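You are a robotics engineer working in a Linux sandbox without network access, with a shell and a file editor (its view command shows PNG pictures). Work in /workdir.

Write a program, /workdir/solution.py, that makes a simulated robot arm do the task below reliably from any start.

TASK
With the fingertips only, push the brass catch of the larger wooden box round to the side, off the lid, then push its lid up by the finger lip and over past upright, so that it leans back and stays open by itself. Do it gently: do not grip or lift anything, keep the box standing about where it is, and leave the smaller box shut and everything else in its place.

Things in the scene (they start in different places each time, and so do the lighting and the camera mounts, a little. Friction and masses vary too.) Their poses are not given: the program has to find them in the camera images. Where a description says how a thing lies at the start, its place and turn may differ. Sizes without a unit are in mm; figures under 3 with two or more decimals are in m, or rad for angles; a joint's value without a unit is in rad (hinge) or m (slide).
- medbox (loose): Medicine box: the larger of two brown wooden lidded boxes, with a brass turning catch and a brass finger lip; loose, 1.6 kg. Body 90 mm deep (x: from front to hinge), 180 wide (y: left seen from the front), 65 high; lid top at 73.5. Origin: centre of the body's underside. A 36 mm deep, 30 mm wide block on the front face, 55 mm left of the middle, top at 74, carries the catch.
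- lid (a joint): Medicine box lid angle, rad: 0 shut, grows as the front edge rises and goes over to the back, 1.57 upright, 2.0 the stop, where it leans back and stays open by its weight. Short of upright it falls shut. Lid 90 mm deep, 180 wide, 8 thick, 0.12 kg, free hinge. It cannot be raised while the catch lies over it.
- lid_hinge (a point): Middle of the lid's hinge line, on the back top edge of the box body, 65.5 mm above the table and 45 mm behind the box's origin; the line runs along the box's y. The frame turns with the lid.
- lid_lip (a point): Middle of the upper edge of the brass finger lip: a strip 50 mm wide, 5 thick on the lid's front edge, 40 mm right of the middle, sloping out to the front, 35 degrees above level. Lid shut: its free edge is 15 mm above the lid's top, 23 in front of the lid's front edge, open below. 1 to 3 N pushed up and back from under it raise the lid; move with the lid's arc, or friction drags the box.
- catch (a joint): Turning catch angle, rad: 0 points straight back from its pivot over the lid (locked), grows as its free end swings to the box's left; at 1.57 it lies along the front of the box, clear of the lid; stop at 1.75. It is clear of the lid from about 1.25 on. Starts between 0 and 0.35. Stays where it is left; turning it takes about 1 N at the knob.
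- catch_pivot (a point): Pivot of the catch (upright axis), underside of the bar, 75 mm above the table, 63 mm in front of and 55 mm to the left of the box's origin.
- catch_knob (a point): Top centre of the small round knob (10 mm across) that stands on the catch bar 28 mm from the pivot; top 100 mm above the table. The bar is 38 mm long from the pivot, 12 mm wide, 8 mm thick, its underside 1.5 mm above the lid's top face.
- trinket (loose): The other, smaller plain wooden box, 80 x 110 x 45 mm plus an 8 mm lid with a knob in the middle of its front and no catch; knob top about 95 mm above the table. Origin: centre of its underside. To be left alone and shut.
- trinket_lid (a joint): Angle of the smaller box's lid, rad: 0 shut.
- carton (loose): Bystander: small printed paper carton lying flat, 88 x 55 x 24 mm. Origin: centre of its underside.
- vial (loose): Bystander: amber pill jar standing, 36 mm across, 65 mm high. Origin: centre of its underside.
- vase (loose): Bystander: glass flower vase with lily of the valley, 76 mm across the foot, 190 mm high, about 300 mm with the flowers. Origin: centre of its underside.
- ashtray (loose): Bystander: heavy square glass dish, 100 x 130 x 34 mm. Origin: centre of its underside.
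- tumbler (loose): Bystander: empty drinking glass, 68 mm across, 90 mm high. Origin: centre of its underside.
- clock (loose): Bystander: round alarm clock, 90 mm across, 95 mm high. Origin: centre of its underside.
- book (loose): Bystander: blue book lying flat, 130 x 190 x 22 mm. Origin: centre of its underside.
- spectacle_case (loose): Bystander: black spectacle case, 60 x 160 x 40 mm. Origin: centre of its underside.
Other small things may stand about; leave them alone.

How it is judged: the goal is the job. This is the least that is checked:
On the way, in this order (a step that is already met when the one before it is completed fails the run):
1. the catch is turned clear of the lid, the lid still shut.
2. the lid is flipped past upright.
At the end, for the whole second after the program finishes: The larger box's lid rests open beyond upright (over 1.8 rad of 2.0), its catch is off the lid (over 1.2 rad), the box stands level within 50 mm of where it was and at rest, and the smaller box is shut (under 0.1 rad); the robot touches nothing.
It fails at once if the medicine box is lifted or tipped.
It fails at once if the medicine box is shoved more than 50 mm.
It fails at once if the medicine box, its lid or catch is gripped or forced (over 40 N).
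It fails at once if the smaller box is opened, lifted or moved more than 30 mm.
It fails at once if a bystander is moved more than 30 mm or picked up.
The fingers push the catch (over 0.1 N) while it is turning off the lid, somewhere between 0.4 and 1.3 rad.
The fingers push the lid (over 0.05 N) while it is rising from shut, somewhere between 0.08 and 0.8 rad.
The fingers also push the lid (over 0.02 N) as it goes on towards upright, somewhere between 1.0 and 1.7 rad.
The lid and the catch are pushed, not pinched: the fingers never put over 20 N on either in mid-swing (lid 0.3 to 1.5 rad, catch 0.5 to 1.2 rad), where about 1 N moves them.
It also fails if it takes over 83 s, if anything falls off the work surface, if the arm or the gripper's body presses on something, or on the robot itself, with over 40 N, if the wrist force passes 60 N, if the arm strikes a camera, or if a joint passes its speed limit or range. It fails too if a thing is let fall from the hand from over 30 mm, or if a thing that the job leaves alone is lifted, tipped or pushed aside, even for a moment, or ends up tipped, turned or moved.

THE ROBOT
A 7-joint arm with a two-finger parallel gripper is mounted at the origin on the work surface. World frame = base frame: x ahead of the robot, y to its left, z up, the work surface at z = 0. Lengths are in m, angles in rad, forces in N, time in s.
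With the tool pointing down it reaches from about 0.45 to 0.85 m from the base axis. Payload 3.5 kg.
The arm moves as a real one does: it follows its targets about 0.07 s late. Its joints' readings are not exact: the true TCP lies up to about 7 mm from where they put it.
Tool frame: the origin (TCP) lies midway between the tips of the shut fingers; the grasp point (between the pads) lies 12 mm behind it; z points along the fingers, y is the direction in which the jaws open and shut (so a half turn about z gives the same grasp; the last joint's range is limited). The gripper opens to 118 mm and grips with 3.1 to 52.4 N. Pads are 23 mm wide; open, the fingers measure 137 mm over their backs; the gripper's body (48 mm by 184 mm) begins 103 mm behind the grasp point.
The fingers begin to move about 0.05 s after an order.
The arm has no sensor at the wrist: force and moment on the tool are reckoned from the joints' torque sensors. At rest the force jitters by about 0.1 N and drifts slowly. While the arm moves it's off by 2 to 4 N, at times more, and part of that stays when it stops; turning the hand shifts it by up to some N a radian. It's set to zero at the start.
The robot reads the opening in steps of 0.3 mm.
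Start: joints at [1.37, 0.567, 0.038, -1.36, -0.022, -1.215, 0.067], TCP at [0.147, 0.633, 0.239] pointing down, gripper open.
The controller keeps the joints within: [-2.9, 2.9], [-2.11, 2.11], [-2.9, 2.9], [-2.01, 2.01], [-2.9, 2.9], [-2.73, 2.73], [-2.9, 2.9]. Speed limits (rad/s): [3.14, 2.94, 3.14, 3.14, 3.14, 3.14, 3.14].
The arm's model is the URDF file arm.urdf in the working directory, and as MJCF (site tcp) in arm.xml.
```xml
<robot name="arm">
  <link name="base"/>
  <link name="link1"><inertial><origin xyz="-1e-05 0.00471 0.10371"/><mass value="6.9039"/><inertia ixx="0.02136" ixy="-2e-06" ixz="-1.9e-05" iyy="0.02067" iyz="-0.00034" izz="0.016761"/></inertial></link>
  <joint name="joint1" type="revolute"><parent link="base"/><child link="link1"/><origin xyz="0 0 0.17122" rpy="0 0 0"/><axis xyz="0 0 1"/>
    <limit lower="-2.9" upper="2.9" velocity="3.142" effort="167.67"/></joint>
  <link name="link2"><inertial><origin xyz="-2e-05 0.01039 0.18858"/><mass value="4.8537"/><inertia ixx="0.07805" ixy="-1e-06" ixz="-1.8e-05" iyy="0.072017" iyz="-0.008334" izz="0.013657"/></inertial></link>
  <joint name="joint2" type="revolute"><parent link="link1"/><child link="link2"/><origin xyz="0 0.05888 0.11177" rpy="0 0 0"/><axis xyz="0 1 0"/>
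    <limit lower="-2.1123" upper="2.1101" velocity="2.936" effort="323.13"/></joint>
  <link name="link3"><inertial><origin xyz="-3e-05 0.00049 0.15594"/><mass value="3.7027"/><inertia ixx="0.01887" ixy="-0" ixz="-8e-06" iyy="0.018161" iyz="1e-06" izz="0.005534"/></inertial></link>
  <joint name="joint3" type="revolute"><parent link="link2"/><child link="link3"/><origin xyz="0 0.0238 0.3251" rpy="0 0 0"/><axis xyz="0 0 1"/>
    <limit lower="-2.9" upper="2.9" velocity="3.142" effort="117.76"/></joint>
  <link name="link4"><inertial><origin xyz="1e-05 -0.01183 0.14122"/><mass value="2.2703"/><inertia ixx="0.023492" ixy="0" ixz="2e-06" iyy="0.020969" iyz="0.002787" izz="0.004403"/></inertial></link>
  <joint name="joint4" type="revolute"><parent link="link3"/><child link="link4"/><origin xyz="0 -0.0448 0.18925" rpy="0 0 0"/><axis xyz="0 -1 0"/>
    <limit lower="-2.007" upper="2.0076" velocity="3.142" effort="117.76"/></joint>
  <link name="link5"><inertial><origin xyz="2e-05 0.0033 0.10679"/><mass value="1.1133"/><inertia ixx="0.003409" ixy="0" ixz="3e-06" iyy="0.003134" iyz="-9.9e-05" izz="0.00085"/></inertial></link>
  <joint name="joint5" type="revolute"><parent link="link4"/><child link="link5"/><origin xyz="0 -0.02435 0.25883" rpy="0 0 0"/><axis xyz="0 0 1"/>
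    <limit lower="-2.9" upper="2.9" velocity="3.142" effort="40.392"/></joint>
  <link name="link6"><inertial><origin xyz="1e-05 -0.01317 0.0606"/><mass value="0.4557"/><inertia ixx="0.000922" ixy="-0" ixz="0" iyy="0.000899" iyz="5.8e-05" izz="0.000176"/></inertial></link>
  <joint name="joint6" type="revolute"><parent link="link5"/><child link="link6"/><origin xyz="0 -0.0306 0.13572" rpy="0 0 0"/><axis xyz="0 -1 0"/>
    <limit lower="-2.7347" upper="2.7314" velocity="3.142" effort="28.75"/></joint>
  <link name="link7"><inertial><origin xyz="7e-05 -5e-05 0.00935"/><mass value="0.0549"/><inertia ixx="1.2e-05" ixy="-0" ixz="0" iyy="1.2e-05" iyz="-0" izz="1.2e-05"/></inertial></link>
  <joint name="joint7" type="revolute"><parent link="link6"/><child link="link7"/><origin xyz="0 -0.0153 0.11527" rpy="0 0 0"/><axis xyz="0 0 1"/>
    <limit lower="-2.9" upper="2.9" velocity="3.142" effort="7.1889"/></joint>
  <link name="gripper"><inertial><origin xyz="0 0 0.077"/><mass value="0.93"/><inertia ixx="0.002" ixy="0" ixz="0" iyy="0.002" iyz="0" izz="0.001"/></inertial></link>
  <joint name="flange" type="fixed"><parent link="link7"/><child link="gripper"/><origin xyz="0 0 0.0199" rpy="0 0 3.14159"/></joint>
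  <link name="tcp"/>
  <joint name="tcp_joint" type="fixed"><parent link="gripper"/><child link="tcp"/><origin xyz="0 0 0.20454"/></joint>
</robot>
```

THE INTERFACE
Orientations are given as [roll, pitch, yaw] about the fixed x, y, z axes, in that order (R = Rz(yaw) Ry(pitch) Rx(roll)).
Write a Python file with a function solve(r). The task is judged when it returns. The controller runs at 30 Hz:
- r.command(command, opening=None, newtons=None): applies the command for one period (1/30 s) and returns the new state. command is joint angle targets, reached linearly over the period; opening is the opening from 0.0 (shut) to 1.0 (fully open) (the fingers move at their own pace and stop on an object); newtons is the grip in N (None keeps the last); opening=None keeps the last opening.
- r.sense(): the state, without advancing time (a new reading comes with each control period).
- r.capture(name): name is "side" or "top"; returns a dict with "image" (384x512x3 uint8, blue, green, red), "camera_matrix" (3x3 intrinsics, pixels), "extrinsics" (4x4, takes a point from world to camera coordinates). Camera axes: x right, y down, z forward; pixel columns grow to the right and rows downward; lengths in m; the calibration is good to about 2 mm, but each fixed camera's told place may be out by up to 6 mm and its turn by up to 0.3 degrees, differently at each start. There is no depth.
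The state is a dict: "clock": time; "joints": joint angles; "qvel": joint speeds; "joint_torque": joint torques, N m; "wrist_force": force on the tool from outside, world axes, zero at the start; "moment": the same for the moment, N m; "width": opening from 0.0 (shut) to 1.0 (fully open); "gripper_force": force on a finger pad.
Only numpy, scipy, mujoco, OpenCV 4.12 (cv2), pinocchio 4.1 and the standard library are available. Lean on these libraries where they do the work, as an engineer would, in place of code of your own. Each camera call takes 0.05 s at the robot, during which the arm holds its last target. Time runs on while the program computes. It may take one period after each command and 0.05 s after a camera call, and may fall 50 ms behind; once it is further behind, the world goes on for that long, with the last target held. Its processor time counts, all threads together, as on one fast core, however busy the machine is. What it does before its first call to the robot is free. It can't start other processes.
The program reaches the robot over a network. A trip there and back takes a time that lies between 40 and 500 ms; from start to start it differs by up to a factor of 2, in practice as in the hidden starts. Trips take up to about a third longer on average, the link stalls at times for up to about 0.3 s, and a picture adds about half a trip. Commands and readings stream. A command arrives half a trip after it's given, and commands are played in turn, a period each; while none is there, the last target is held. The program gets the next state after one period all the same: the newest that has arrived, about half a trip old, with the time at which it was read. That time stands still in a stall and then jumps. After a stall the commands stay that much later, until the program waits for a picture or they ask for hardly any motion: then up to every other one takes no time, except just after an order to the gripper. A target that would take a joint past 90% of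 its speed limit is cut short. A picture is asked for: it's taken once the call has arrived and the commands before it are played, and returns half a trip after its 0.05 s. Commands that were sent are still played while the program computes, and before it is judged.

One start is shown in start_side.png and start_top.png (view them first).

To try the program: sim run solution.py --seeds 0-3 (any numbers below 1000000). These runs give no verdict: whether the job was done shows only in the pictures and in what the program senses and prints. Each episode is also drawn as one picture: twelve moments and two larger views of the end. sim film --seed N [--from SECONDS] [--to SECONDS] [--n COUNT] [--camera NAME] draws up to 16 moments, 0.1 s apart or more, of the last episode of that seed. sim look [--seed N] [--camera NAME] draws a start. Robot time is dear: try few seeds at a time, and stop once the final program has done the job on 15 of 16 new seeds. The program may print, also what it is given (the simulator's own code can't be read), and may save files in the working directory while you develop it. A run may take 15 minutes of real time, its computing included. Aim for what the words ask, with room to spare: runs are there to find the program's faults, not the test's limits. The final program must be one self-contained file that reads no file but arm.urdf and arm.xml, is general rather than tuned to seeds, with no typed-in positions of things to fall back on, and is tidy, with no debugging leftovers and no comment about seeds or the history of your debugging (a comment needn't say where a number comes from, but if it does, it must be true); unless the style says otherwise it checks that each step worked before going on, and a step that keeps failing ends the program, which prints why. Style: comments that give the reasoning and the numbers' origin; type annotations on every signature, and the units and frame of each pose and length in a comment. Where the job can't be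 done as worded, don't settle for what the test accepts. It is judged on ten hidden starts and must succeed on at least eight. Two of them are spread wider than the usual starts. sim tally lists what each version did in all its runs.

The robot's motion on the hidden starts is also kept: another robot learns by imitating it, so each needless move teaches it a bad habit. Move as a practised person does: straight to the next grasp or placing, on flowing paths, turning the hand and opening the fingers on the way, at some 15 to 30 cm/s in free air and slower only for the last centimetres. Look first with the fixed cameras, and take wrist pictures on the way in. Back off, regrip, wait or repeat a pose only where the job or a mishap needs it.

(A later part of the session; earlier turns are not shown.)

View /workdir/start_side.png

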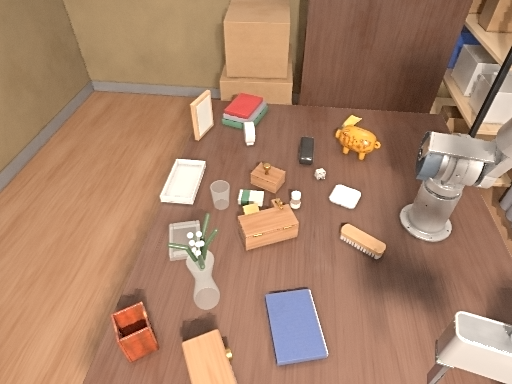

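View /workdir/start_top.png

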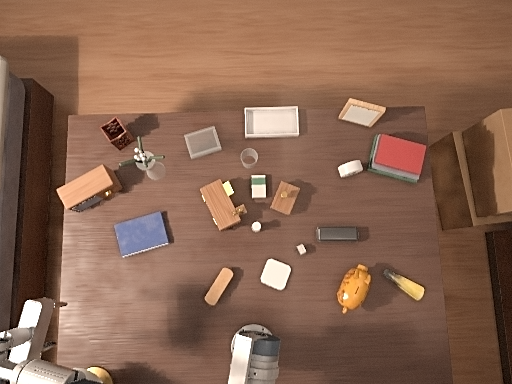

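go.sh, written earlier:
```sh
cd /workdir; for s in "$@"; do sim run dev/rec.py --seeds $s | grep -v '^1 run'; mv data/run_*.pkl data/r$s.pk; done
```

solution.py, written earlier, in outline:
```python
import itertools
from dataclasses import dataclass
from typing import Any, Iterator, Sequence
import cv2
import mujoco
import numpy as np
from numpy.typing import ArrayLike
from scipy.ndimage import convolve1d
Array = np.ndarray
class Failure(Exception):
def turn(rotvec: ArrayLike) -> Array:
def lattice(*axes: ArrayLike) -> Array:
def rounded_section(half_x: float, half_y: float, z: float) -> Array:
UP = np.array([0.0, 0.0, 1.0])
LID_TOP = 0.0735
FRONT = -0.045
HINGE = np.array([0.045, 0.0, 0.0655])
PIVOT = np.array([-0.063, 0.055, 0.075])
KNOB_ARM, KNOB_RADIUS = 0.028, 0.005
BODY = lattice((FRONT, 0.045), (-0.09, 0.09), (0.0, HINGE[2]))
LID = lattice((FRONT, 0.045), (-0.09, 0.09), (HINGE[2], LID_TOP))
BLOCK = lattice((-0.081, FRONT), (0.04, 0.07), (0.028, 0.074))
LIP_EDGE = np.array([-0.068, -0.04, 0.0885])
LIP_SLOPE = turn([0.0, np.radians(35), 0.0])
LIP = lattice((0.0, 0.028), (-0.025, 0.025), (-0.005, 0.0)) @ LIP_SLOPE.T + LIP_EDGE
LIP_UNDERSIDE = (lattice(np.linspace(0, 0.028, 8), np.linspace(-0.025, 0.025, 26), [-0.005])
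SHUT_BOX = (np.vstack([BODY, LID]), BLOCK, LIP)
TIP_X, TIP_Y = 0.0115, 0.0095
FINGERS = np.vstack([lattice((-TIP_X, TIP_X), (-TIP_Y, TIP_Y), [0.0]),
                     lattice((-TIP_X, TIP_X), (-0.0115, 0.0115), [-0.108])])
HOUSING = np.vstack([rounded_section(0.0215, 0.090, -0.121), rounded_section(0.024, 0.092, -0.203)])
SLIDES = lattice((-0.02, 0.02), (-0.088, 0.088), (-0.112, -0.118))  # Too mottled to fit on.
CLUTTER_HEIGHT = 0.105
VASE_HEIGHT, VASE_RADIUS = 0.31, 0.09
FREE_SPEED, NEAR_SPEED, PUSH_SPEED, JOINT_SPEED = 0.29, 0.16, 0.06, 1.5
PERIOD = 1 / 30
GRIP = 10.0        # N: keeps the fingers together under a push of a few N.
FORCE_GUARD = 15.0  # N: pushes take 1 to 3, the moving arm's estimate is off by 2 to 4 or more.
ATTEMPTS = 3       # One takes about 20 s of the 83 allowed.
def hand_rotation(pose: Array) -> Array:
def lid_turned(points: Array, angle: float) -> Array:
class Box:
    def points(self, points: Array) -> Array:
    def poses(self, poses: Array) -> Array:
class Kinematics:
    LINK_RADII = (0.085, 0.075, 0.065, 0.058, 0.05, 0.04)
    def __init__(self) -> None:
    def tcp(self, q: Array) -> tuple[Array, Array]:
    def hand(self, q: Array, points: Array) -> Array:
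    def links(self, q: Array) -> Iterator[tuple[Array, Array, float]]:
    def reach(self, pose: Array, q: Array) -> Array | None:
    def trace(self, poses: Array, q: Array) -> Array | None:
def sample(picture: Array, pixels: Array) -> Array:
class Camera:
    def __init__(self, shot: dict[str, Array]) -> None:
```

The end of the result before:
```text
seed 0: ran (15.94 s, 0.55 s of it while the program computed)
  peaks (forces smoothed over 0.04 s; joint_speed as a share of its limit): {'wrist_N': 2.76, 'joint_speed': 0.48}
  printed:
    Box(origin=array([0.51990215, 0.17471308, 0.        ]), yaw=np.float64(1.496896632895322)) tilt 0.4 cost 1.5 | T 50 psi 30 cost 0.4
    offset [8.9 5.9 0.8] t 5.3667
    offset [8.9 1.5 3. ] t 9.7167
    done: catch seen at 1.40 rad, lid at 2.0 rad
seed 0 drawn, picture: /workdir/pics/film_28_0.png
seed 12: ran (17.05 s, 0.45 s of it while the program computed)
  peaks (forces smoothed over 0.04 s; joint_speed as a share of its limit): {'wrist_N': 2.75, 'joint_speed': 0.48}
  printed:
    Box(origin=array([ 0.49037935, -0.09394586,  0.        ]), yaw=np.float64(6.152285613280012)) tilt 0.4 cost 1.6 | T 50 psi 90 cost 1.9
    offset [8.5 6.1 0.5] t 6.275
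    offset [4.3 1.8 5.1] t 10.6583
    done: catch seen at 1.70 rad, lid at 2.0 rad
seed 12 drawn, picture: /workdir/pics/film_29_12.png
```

```bash
cd /workdir; cat > dev/see.py <<'E'
import sys,pickle;sys.path.insert(0,'/workdir')
from solution import *
kin=Kinematics();rows=[]
np.set_printoptions(precision=2,suppress=True,linewidth=200)
for s in sys.argv[1:]:
    caps,log=pickle.load(open(f'data/r{s}.pk','rb'));sc=Scene([caps[0][1],caps[1][1]],kin);ims=[]
    for k in(2,4,6):
      if k>=len(caps): ims+=[ims[0]*0]*2;continue
      q=caps[k][2];I=[caps[k][1]['image'],caps[k+1][1]['image']];off=sc.hand_offset(I,q)
      print(s,k,off*1e3,'qerr mm',(kin.tcp(caps[k][3]['joints'])[0]-kin.tcp(q)[0])*1e3,end=' ')
      for c,i in zip(sc.cameras,I):
        p,n,J=sc.hand_outline(c,q);sh,su=align(colour(i,METAL),p,n,6);print('|',len(p),su.mean().round(2),'res',sh-J@off,end='')
        o=np.int32((c.project(kin.hand(q,-.1*UP))+c.project(kin.hand(q,0*UP)))/2)-55;o=o.clip(0,[400,270])
        im=cv2.resize(i[o[1]:o[1]+110,o[0]:o[0]+110],None,fx=3,fy=3,interpolation=cv2.INTER_CUBIC)
        if k<6:
          for u in p+J@off: cv2.circle(im,(int((u[0]-o[0]+.5)*3),int((u[1]-o[1]+.5)*3)),0,(0,255,0),-1)
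        ims.append(im)
      print()
    rows.append(np.hstack(ims))
cv2.imwrite('pics/z.png',np.vstack(rows))
E
python3 dev/see.py 0 12
```

View /workdir/pics/z.png

View /workdir/pics/film_29_12.png

```text
0 2 [8.95 5.88 0.82] qerr mm [ 0.5  -0.08  0.64] | 17 0.5 res [-0.49 -0.77]| 128 0.65 res [-0.02 -0.01]
0 4 [8.93 1.55 3.04] qerr mm [-0.46 -0.83  0.27] | 86 0.83 res [ 0.26 -0.27]| 152 0.8 res [0.04 0.04]
0 6 [7.16 8.19 7.4 ] qerr mm [0.54 0.27 1.2 ] | 87 0.75 res [ 1.23 -1.34]| 181 0.74 res [0.23 0.21]
12 2 [8.46 6.13 0.5 ] qerr mm [0.53 0.29 0.44] | 31 0.75 res [-0.13  0.66]| 90 0.45 res [-0.42 -0.64]
12 4 [4.29 1.79 5.13] qerr mm [-1.32 -0.97  0.  ] | 116 0.63 res [-0.57  0.56]| 126 0.93 res [-0.49 -0.15]
12 6 [6.57 5.36 6.66] qerr mm [ 0.63  0.69 -0.33] | 115 0.78 res [-0.22 -0.01]| 132 0.89 res [ 0.   -0.08]
```

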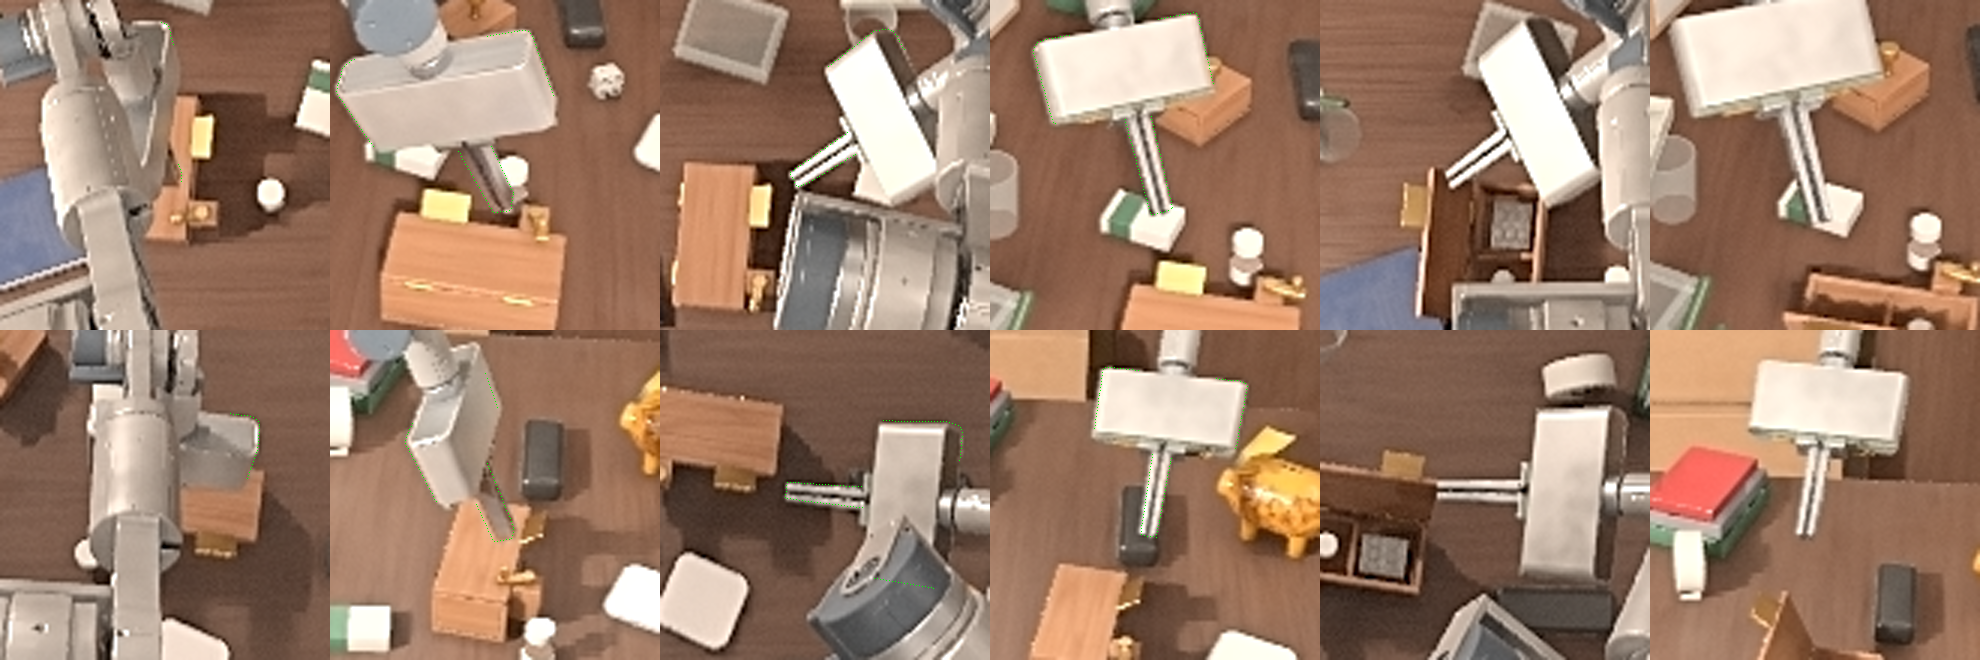

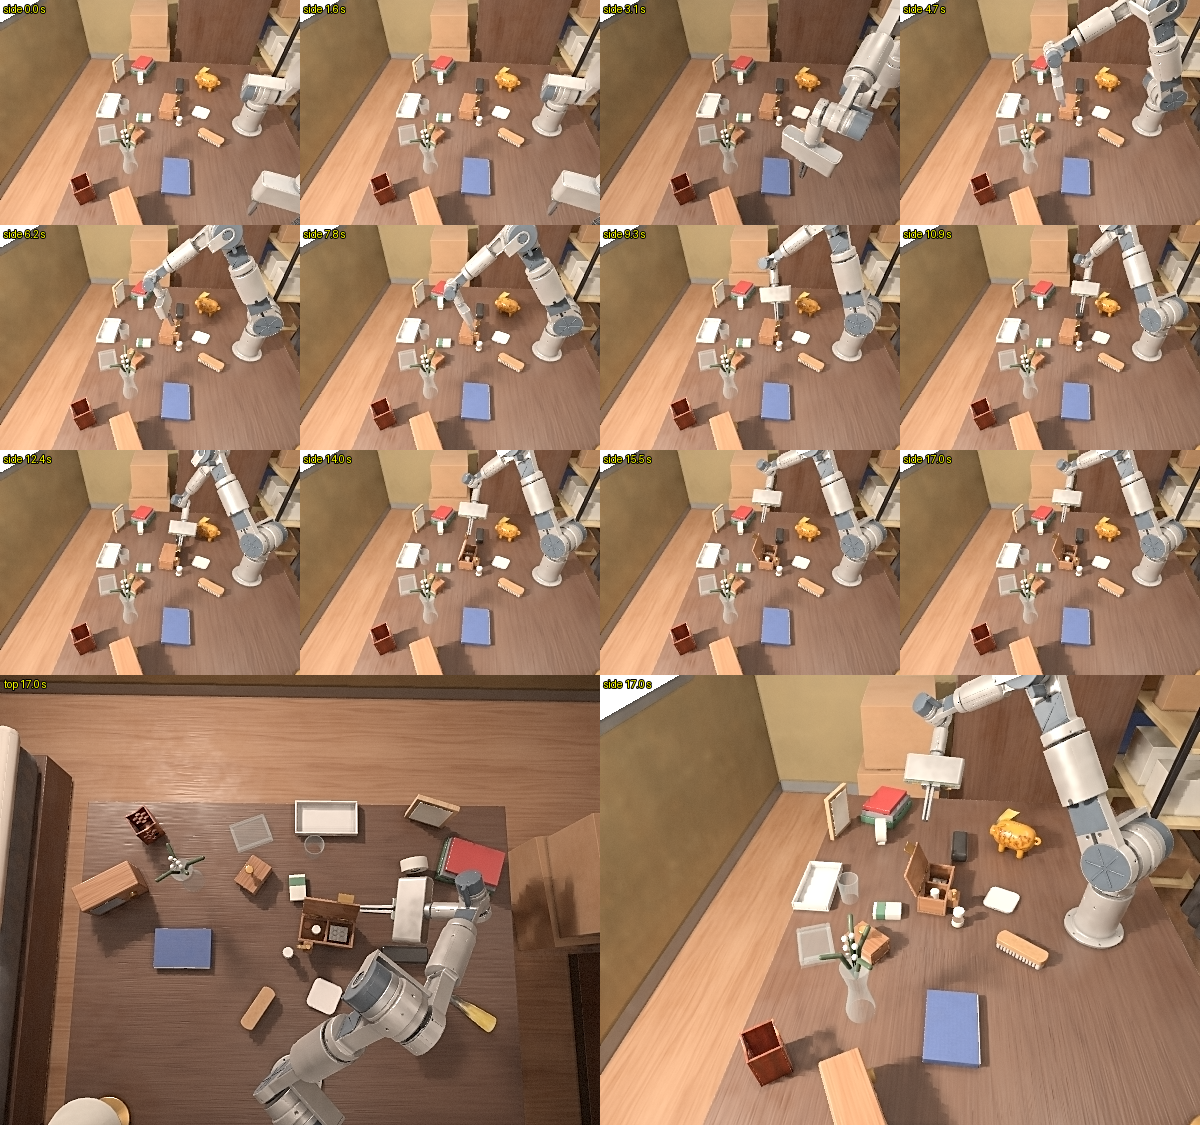

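```bash
cd /workdir; bash dev/go.sh 1 2 5 6 11 13 18 21; python3 dev/see.py 1 2 5 6 11 13 18 21 >/dev/null; python3 -c "
import cv2;i=cv2.imread('pics/z.png');cv2.imwrite('pics/z1.png',i[:1320]);cv2.imwrite('pics/z2.png',i[1320:])"
```

View /workdir/pics/z1.png

View /workdir/pics/z2.png

```text
seed 1: ran (16.82 s, 0.52 s of it while the program computed)
  peaks (forces smoothed over 0.04 s; joint_speed as a share of its limit): {'wrist_N': 10.53, 'joint_speed': 0.48}
  printed:
    Box(origin=array([ 0.54889389, -0.23124319,  0.        ]), yaw=np.float64(3.4642917352885174)) tilt 0.1 cost 1.3 | T 50 psi 15 cost 0.4
    offset [-0.2 12.3  4.8] t 6.6667
    offset [ 6.2 -0.4 18.8] t 10.825
    done: catch seen at 1.35 rad, lid at 2.0 rad
seed 1 drawn, picture: /workdir/pics/film_30_1.png
seed 2: ran (15.02 s, 0.51 s of it while the program computed)
  peaks (forces smoothed over 0.04 s; joint_speed as a share of its limit): {'wrist_N': 2.68, 'joint_speed': 0.48}
  printed:
    Box(origin=array([0.56186834, 0.29970008, 0.        ]), yaw=np.float64(0.4415987755982988)) tilt 0.1 cost 2.8 | T 50 psi 90 cost 2.0
    offset [9.6 6.  5.5] t 4.6083
    offset [10.9  1.   0.3] t 8.8083
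    done: catch seen at 1.60 rad, lid at 2.0 rad
seed 2 drawn, picture: /workdir/pics/film_31_2.png
seed 5: ran (16.94 s, 0.49 s of it while the program computed)
  peaks (forces smoothed over 0.04 s; joint_speed as a share of its limit): {'wrist_N': 2.76, 'joint_speed': 0.48}
  printed:
    Box(origin=array([ 0.57321144, -0.24158393,  0.        ]), yaw=np.float64(7.534182246175333)) tilt 0.1 cost 1.6 | T 50 psi -30 cost 0.6
    offset [5.6 0.5 1.3] t 7.0333
    offset [0.2 2.3 5.8] t 10.95
    done: catch seen at 1.45 rad, lid at 2.0 rad
seed 5 drawn, picture: /workdir/pics/film_32_5.png
seed 6: ran (14.85 s, 0.52 s of it while the program computed)
  peaks (forces smoothed over 0.04 s; joint_speed as a share of its limit): {'wrist_N': 2.88, 'joint_speed': 0.48}
  printed:
    Box(origin=array([0.51884806, 0.2505298 , 0.        ]), yaw=np.float64(3.784091123087667)) tilt 0.0 cost 0.6 | T 50 psi 90 cost 3.0
    offset [-1.9  0.7  7.8] t 4.6833
    offset [-5.8  0.7  2.2] t 8.8333
    done: catch seen at 1.45 rad, lid at 2.0 rad
seed 6 drawn, picture: /workdir/pics/film_33_6.png
seed 11: ran (28.26 s, 1.03 s of it while the program computed)
  peaks (forces smoothed over 0.04 s; joint_speed as a share of its limit): {'wrist_N': 3.75, 'joint_speed': 0.48}
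  printed:
    Box(origin=array([0.59988116, 0.07754414, 0.        ]), yaw=np.float64(2.793893571891069)) tilt 0.0 cost 0.9 | T 40 psi -60 cost 1.9
    offset [-5.   2.   6.6] t 5.4167
    offset [-1.6 -7.1 -1.4] t 8.9917
    the lid did not stay open (1.6 rad); looking again
    Box(origin=array([0.59748462, 0.07960935, 0.        ]), yaw=np.float64(2.8227932657906436)) tilt 0.0 cost 1.1 | T 40 psi -60 cost 1.4
    offset [-2.5  0.3  6.9] t 22.2917
    done: catch seen at 1.55 rad, lid at 2.0 rad
seed 11 drawn, picture: /workdir/pics/film_34_11.png
seed 13: ran (23.26 s, 0.88 s of it while the program computed)
  peaks (forces smoothed over 0.04 s; joint_speed as a share of its limit): {'wrist_N': 3.97, 'joint_speed': 0.48}
  printed:
    Box(origin=array([ 0.61496615, -0.24312598,  0.        ]), yaw=np.float64(0.0738996938995747)) tilt 0.0 cost 1.5 | T 40 psi 30 cost 1.0
    offset [13.9  3.5  4.4] t 6.6917
    offset [10.7  5.6  8.3] t 10.85
    the lid did not stay open (1.6 rad); looking again
    stopped: no medicine box in the pictures (best outline score 0.15)
seed 13 drawn, picture: /workdir/pics/film_35_13.png
seed 18: ran (20.8 s, 0.78 s of it while the program computed)
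  peaks (forces smoothed over 0.04 s; joint_speed as a share of its limit): {'wrist_N': 2.77, 'joint_speed': 0.48}
  printed:
    Box(origin=array([ 0.54006482, -0.12354798,  0.        ]), yaw=np.float64(5.01918836818384)) tilt 0.3 cost 1.3 | T 40 psi -60 cost 1.5
    offset [7.8 6.5 7.3] t 5.95
    offset [7.2 5.9 5. ] t 9.5333
    the lid did not stay open (1.5 rad); looking again
    stopped: no medicine box in the pictures (best outline score 0.18)
seed 18 drawn, picture: /workdir/pics/film_36_18.png
seed 21: ran (15.1 s, 0.5 s of it while the program computed)
  peaks (forces smoothed over 0.04 s; joint_speed as a share of its limit): {'wrist_N': 1.84, 'joint_speed': 0.48}
  printed:
    Box(origin=array([0.63114783, 0.15885795, 0.        ]), yaw=np.float64(2.23829479629277)) tilt 0.0 cost 0.7 | T 50 psi -15 cost 0.4
    offset [10.6 11.6  2.7] t 5.1917
    offset [9.2 8.3 0.6] t 9.2333
    done: catch seen at 1.75 rad, lid at 2.0 rad
seed 21 drawn, picture: /workdir/pics/film_37_21.png
```

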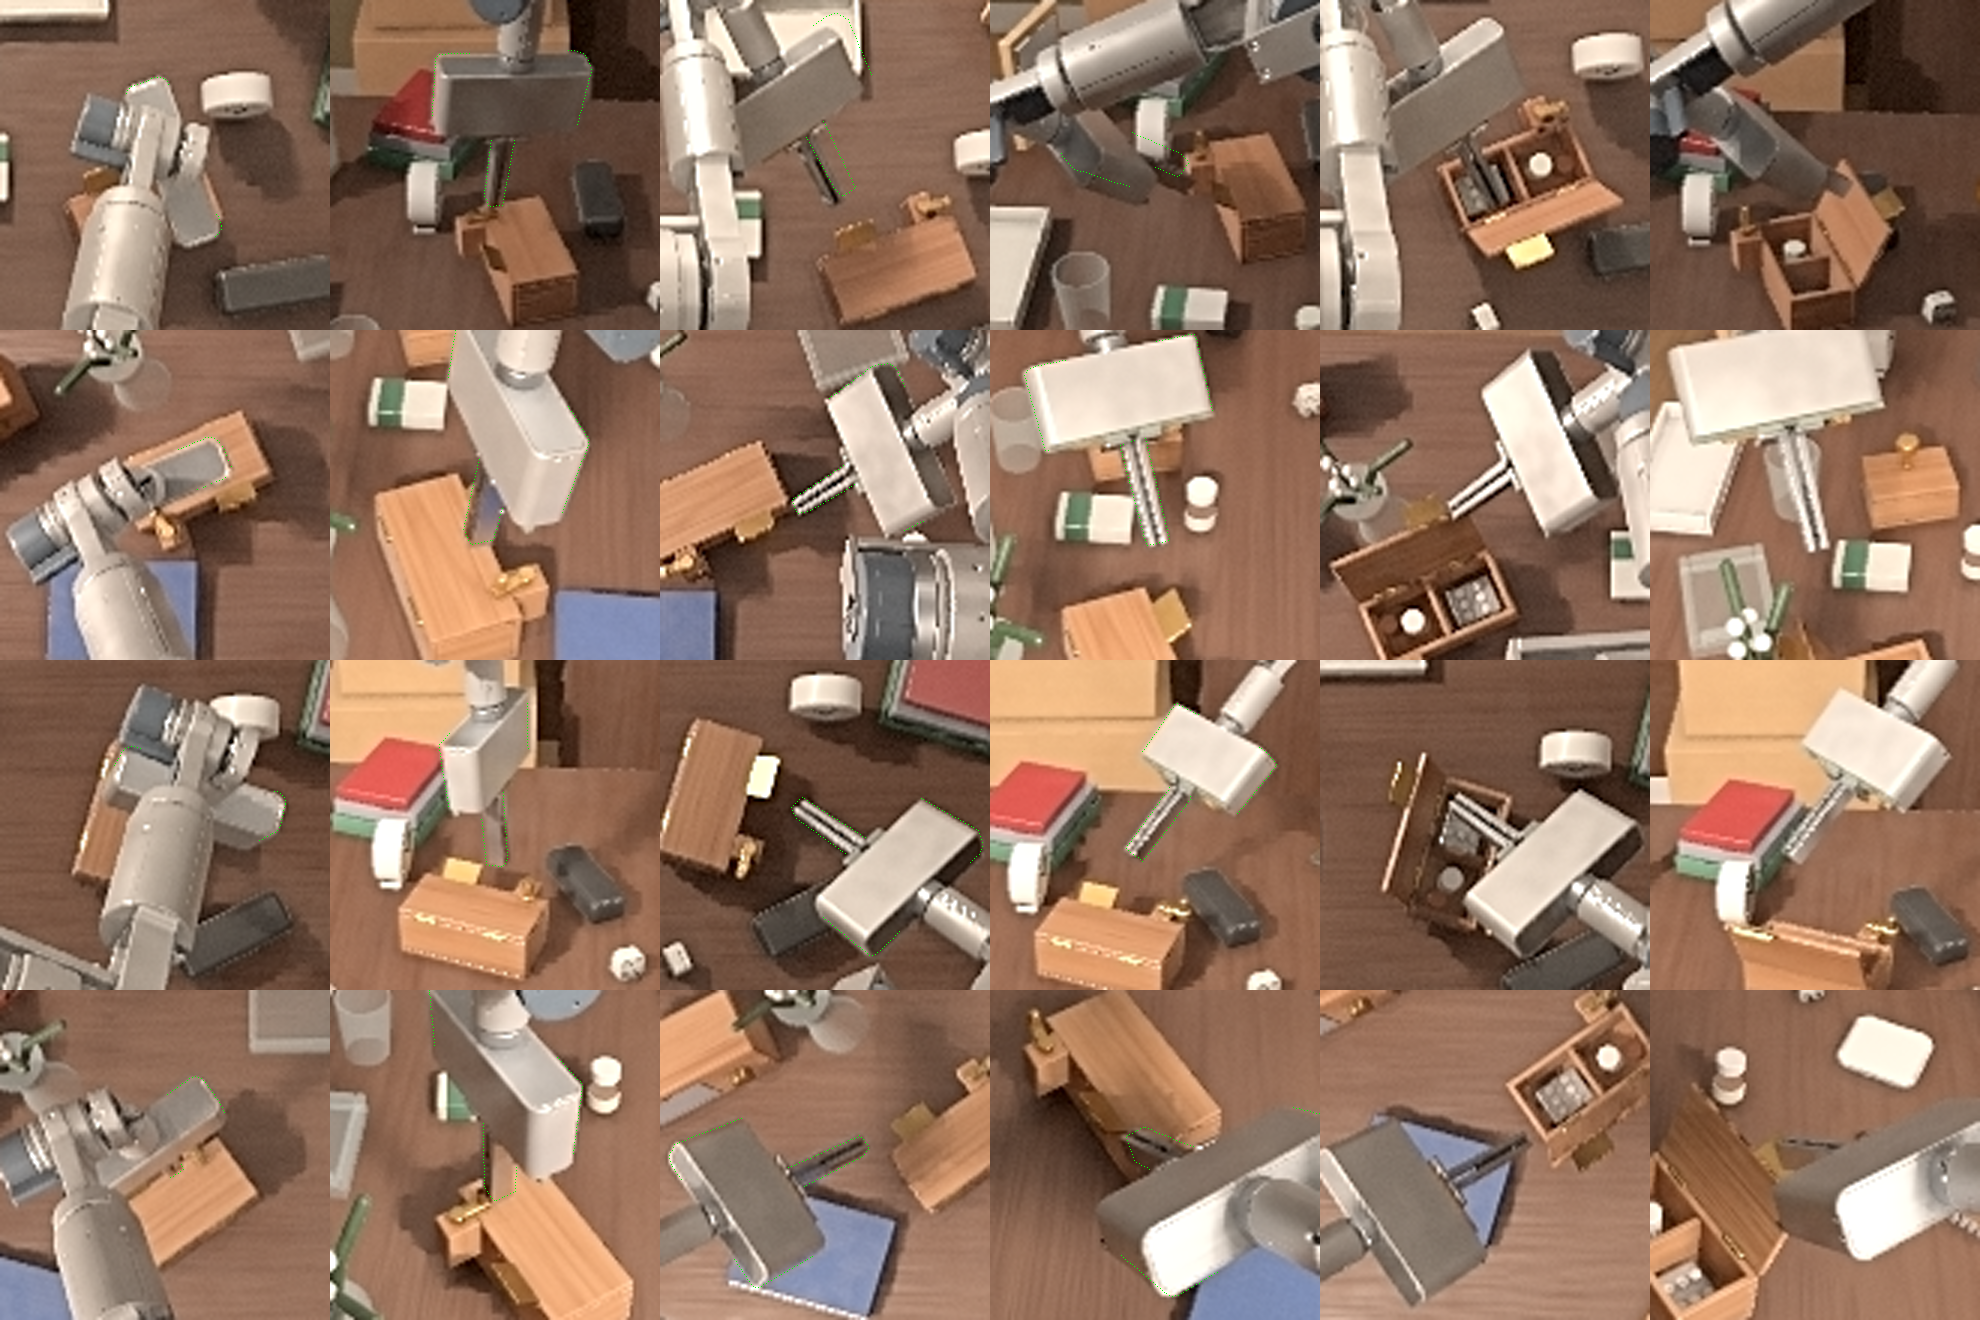

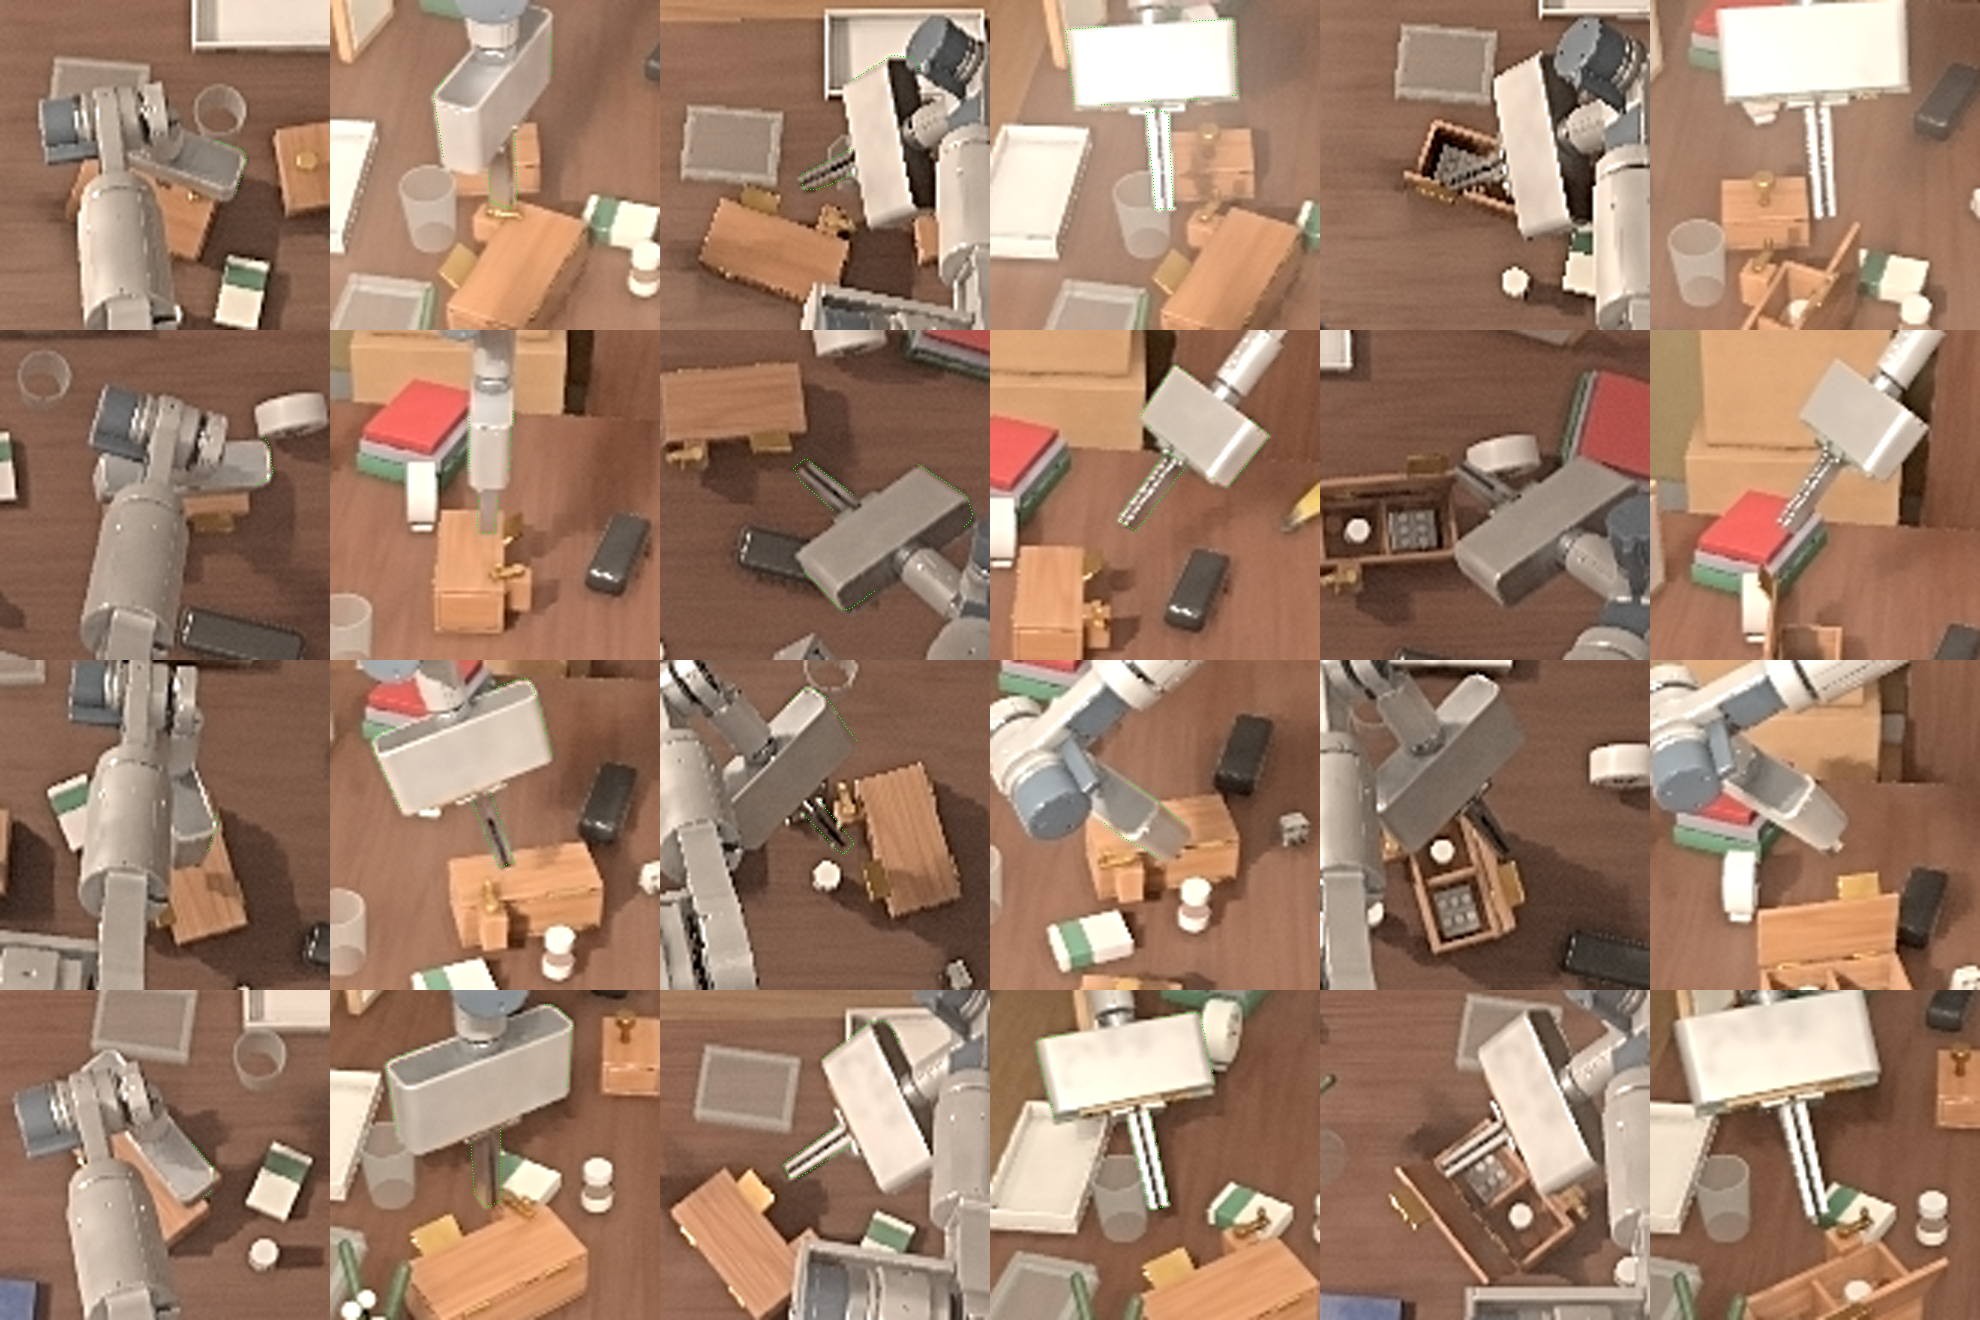

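```bash
cd /workdir; sim film --seed 11 --from 11.5 --to 16 --n 16 --camera side; sim film --seed 13 --from 13.5 --to 18 --n 16 --camera side; ls -t pics | head -3
```

```text
picture: /workdir/pics/part_0_11.png
picture: /workdir/pics/part_1_13.png
part_1_13.png
part_0_11.png
z2.png
```

View /workdir/pics/part_0_11.png

View /workdir/pics/part_1_13.png

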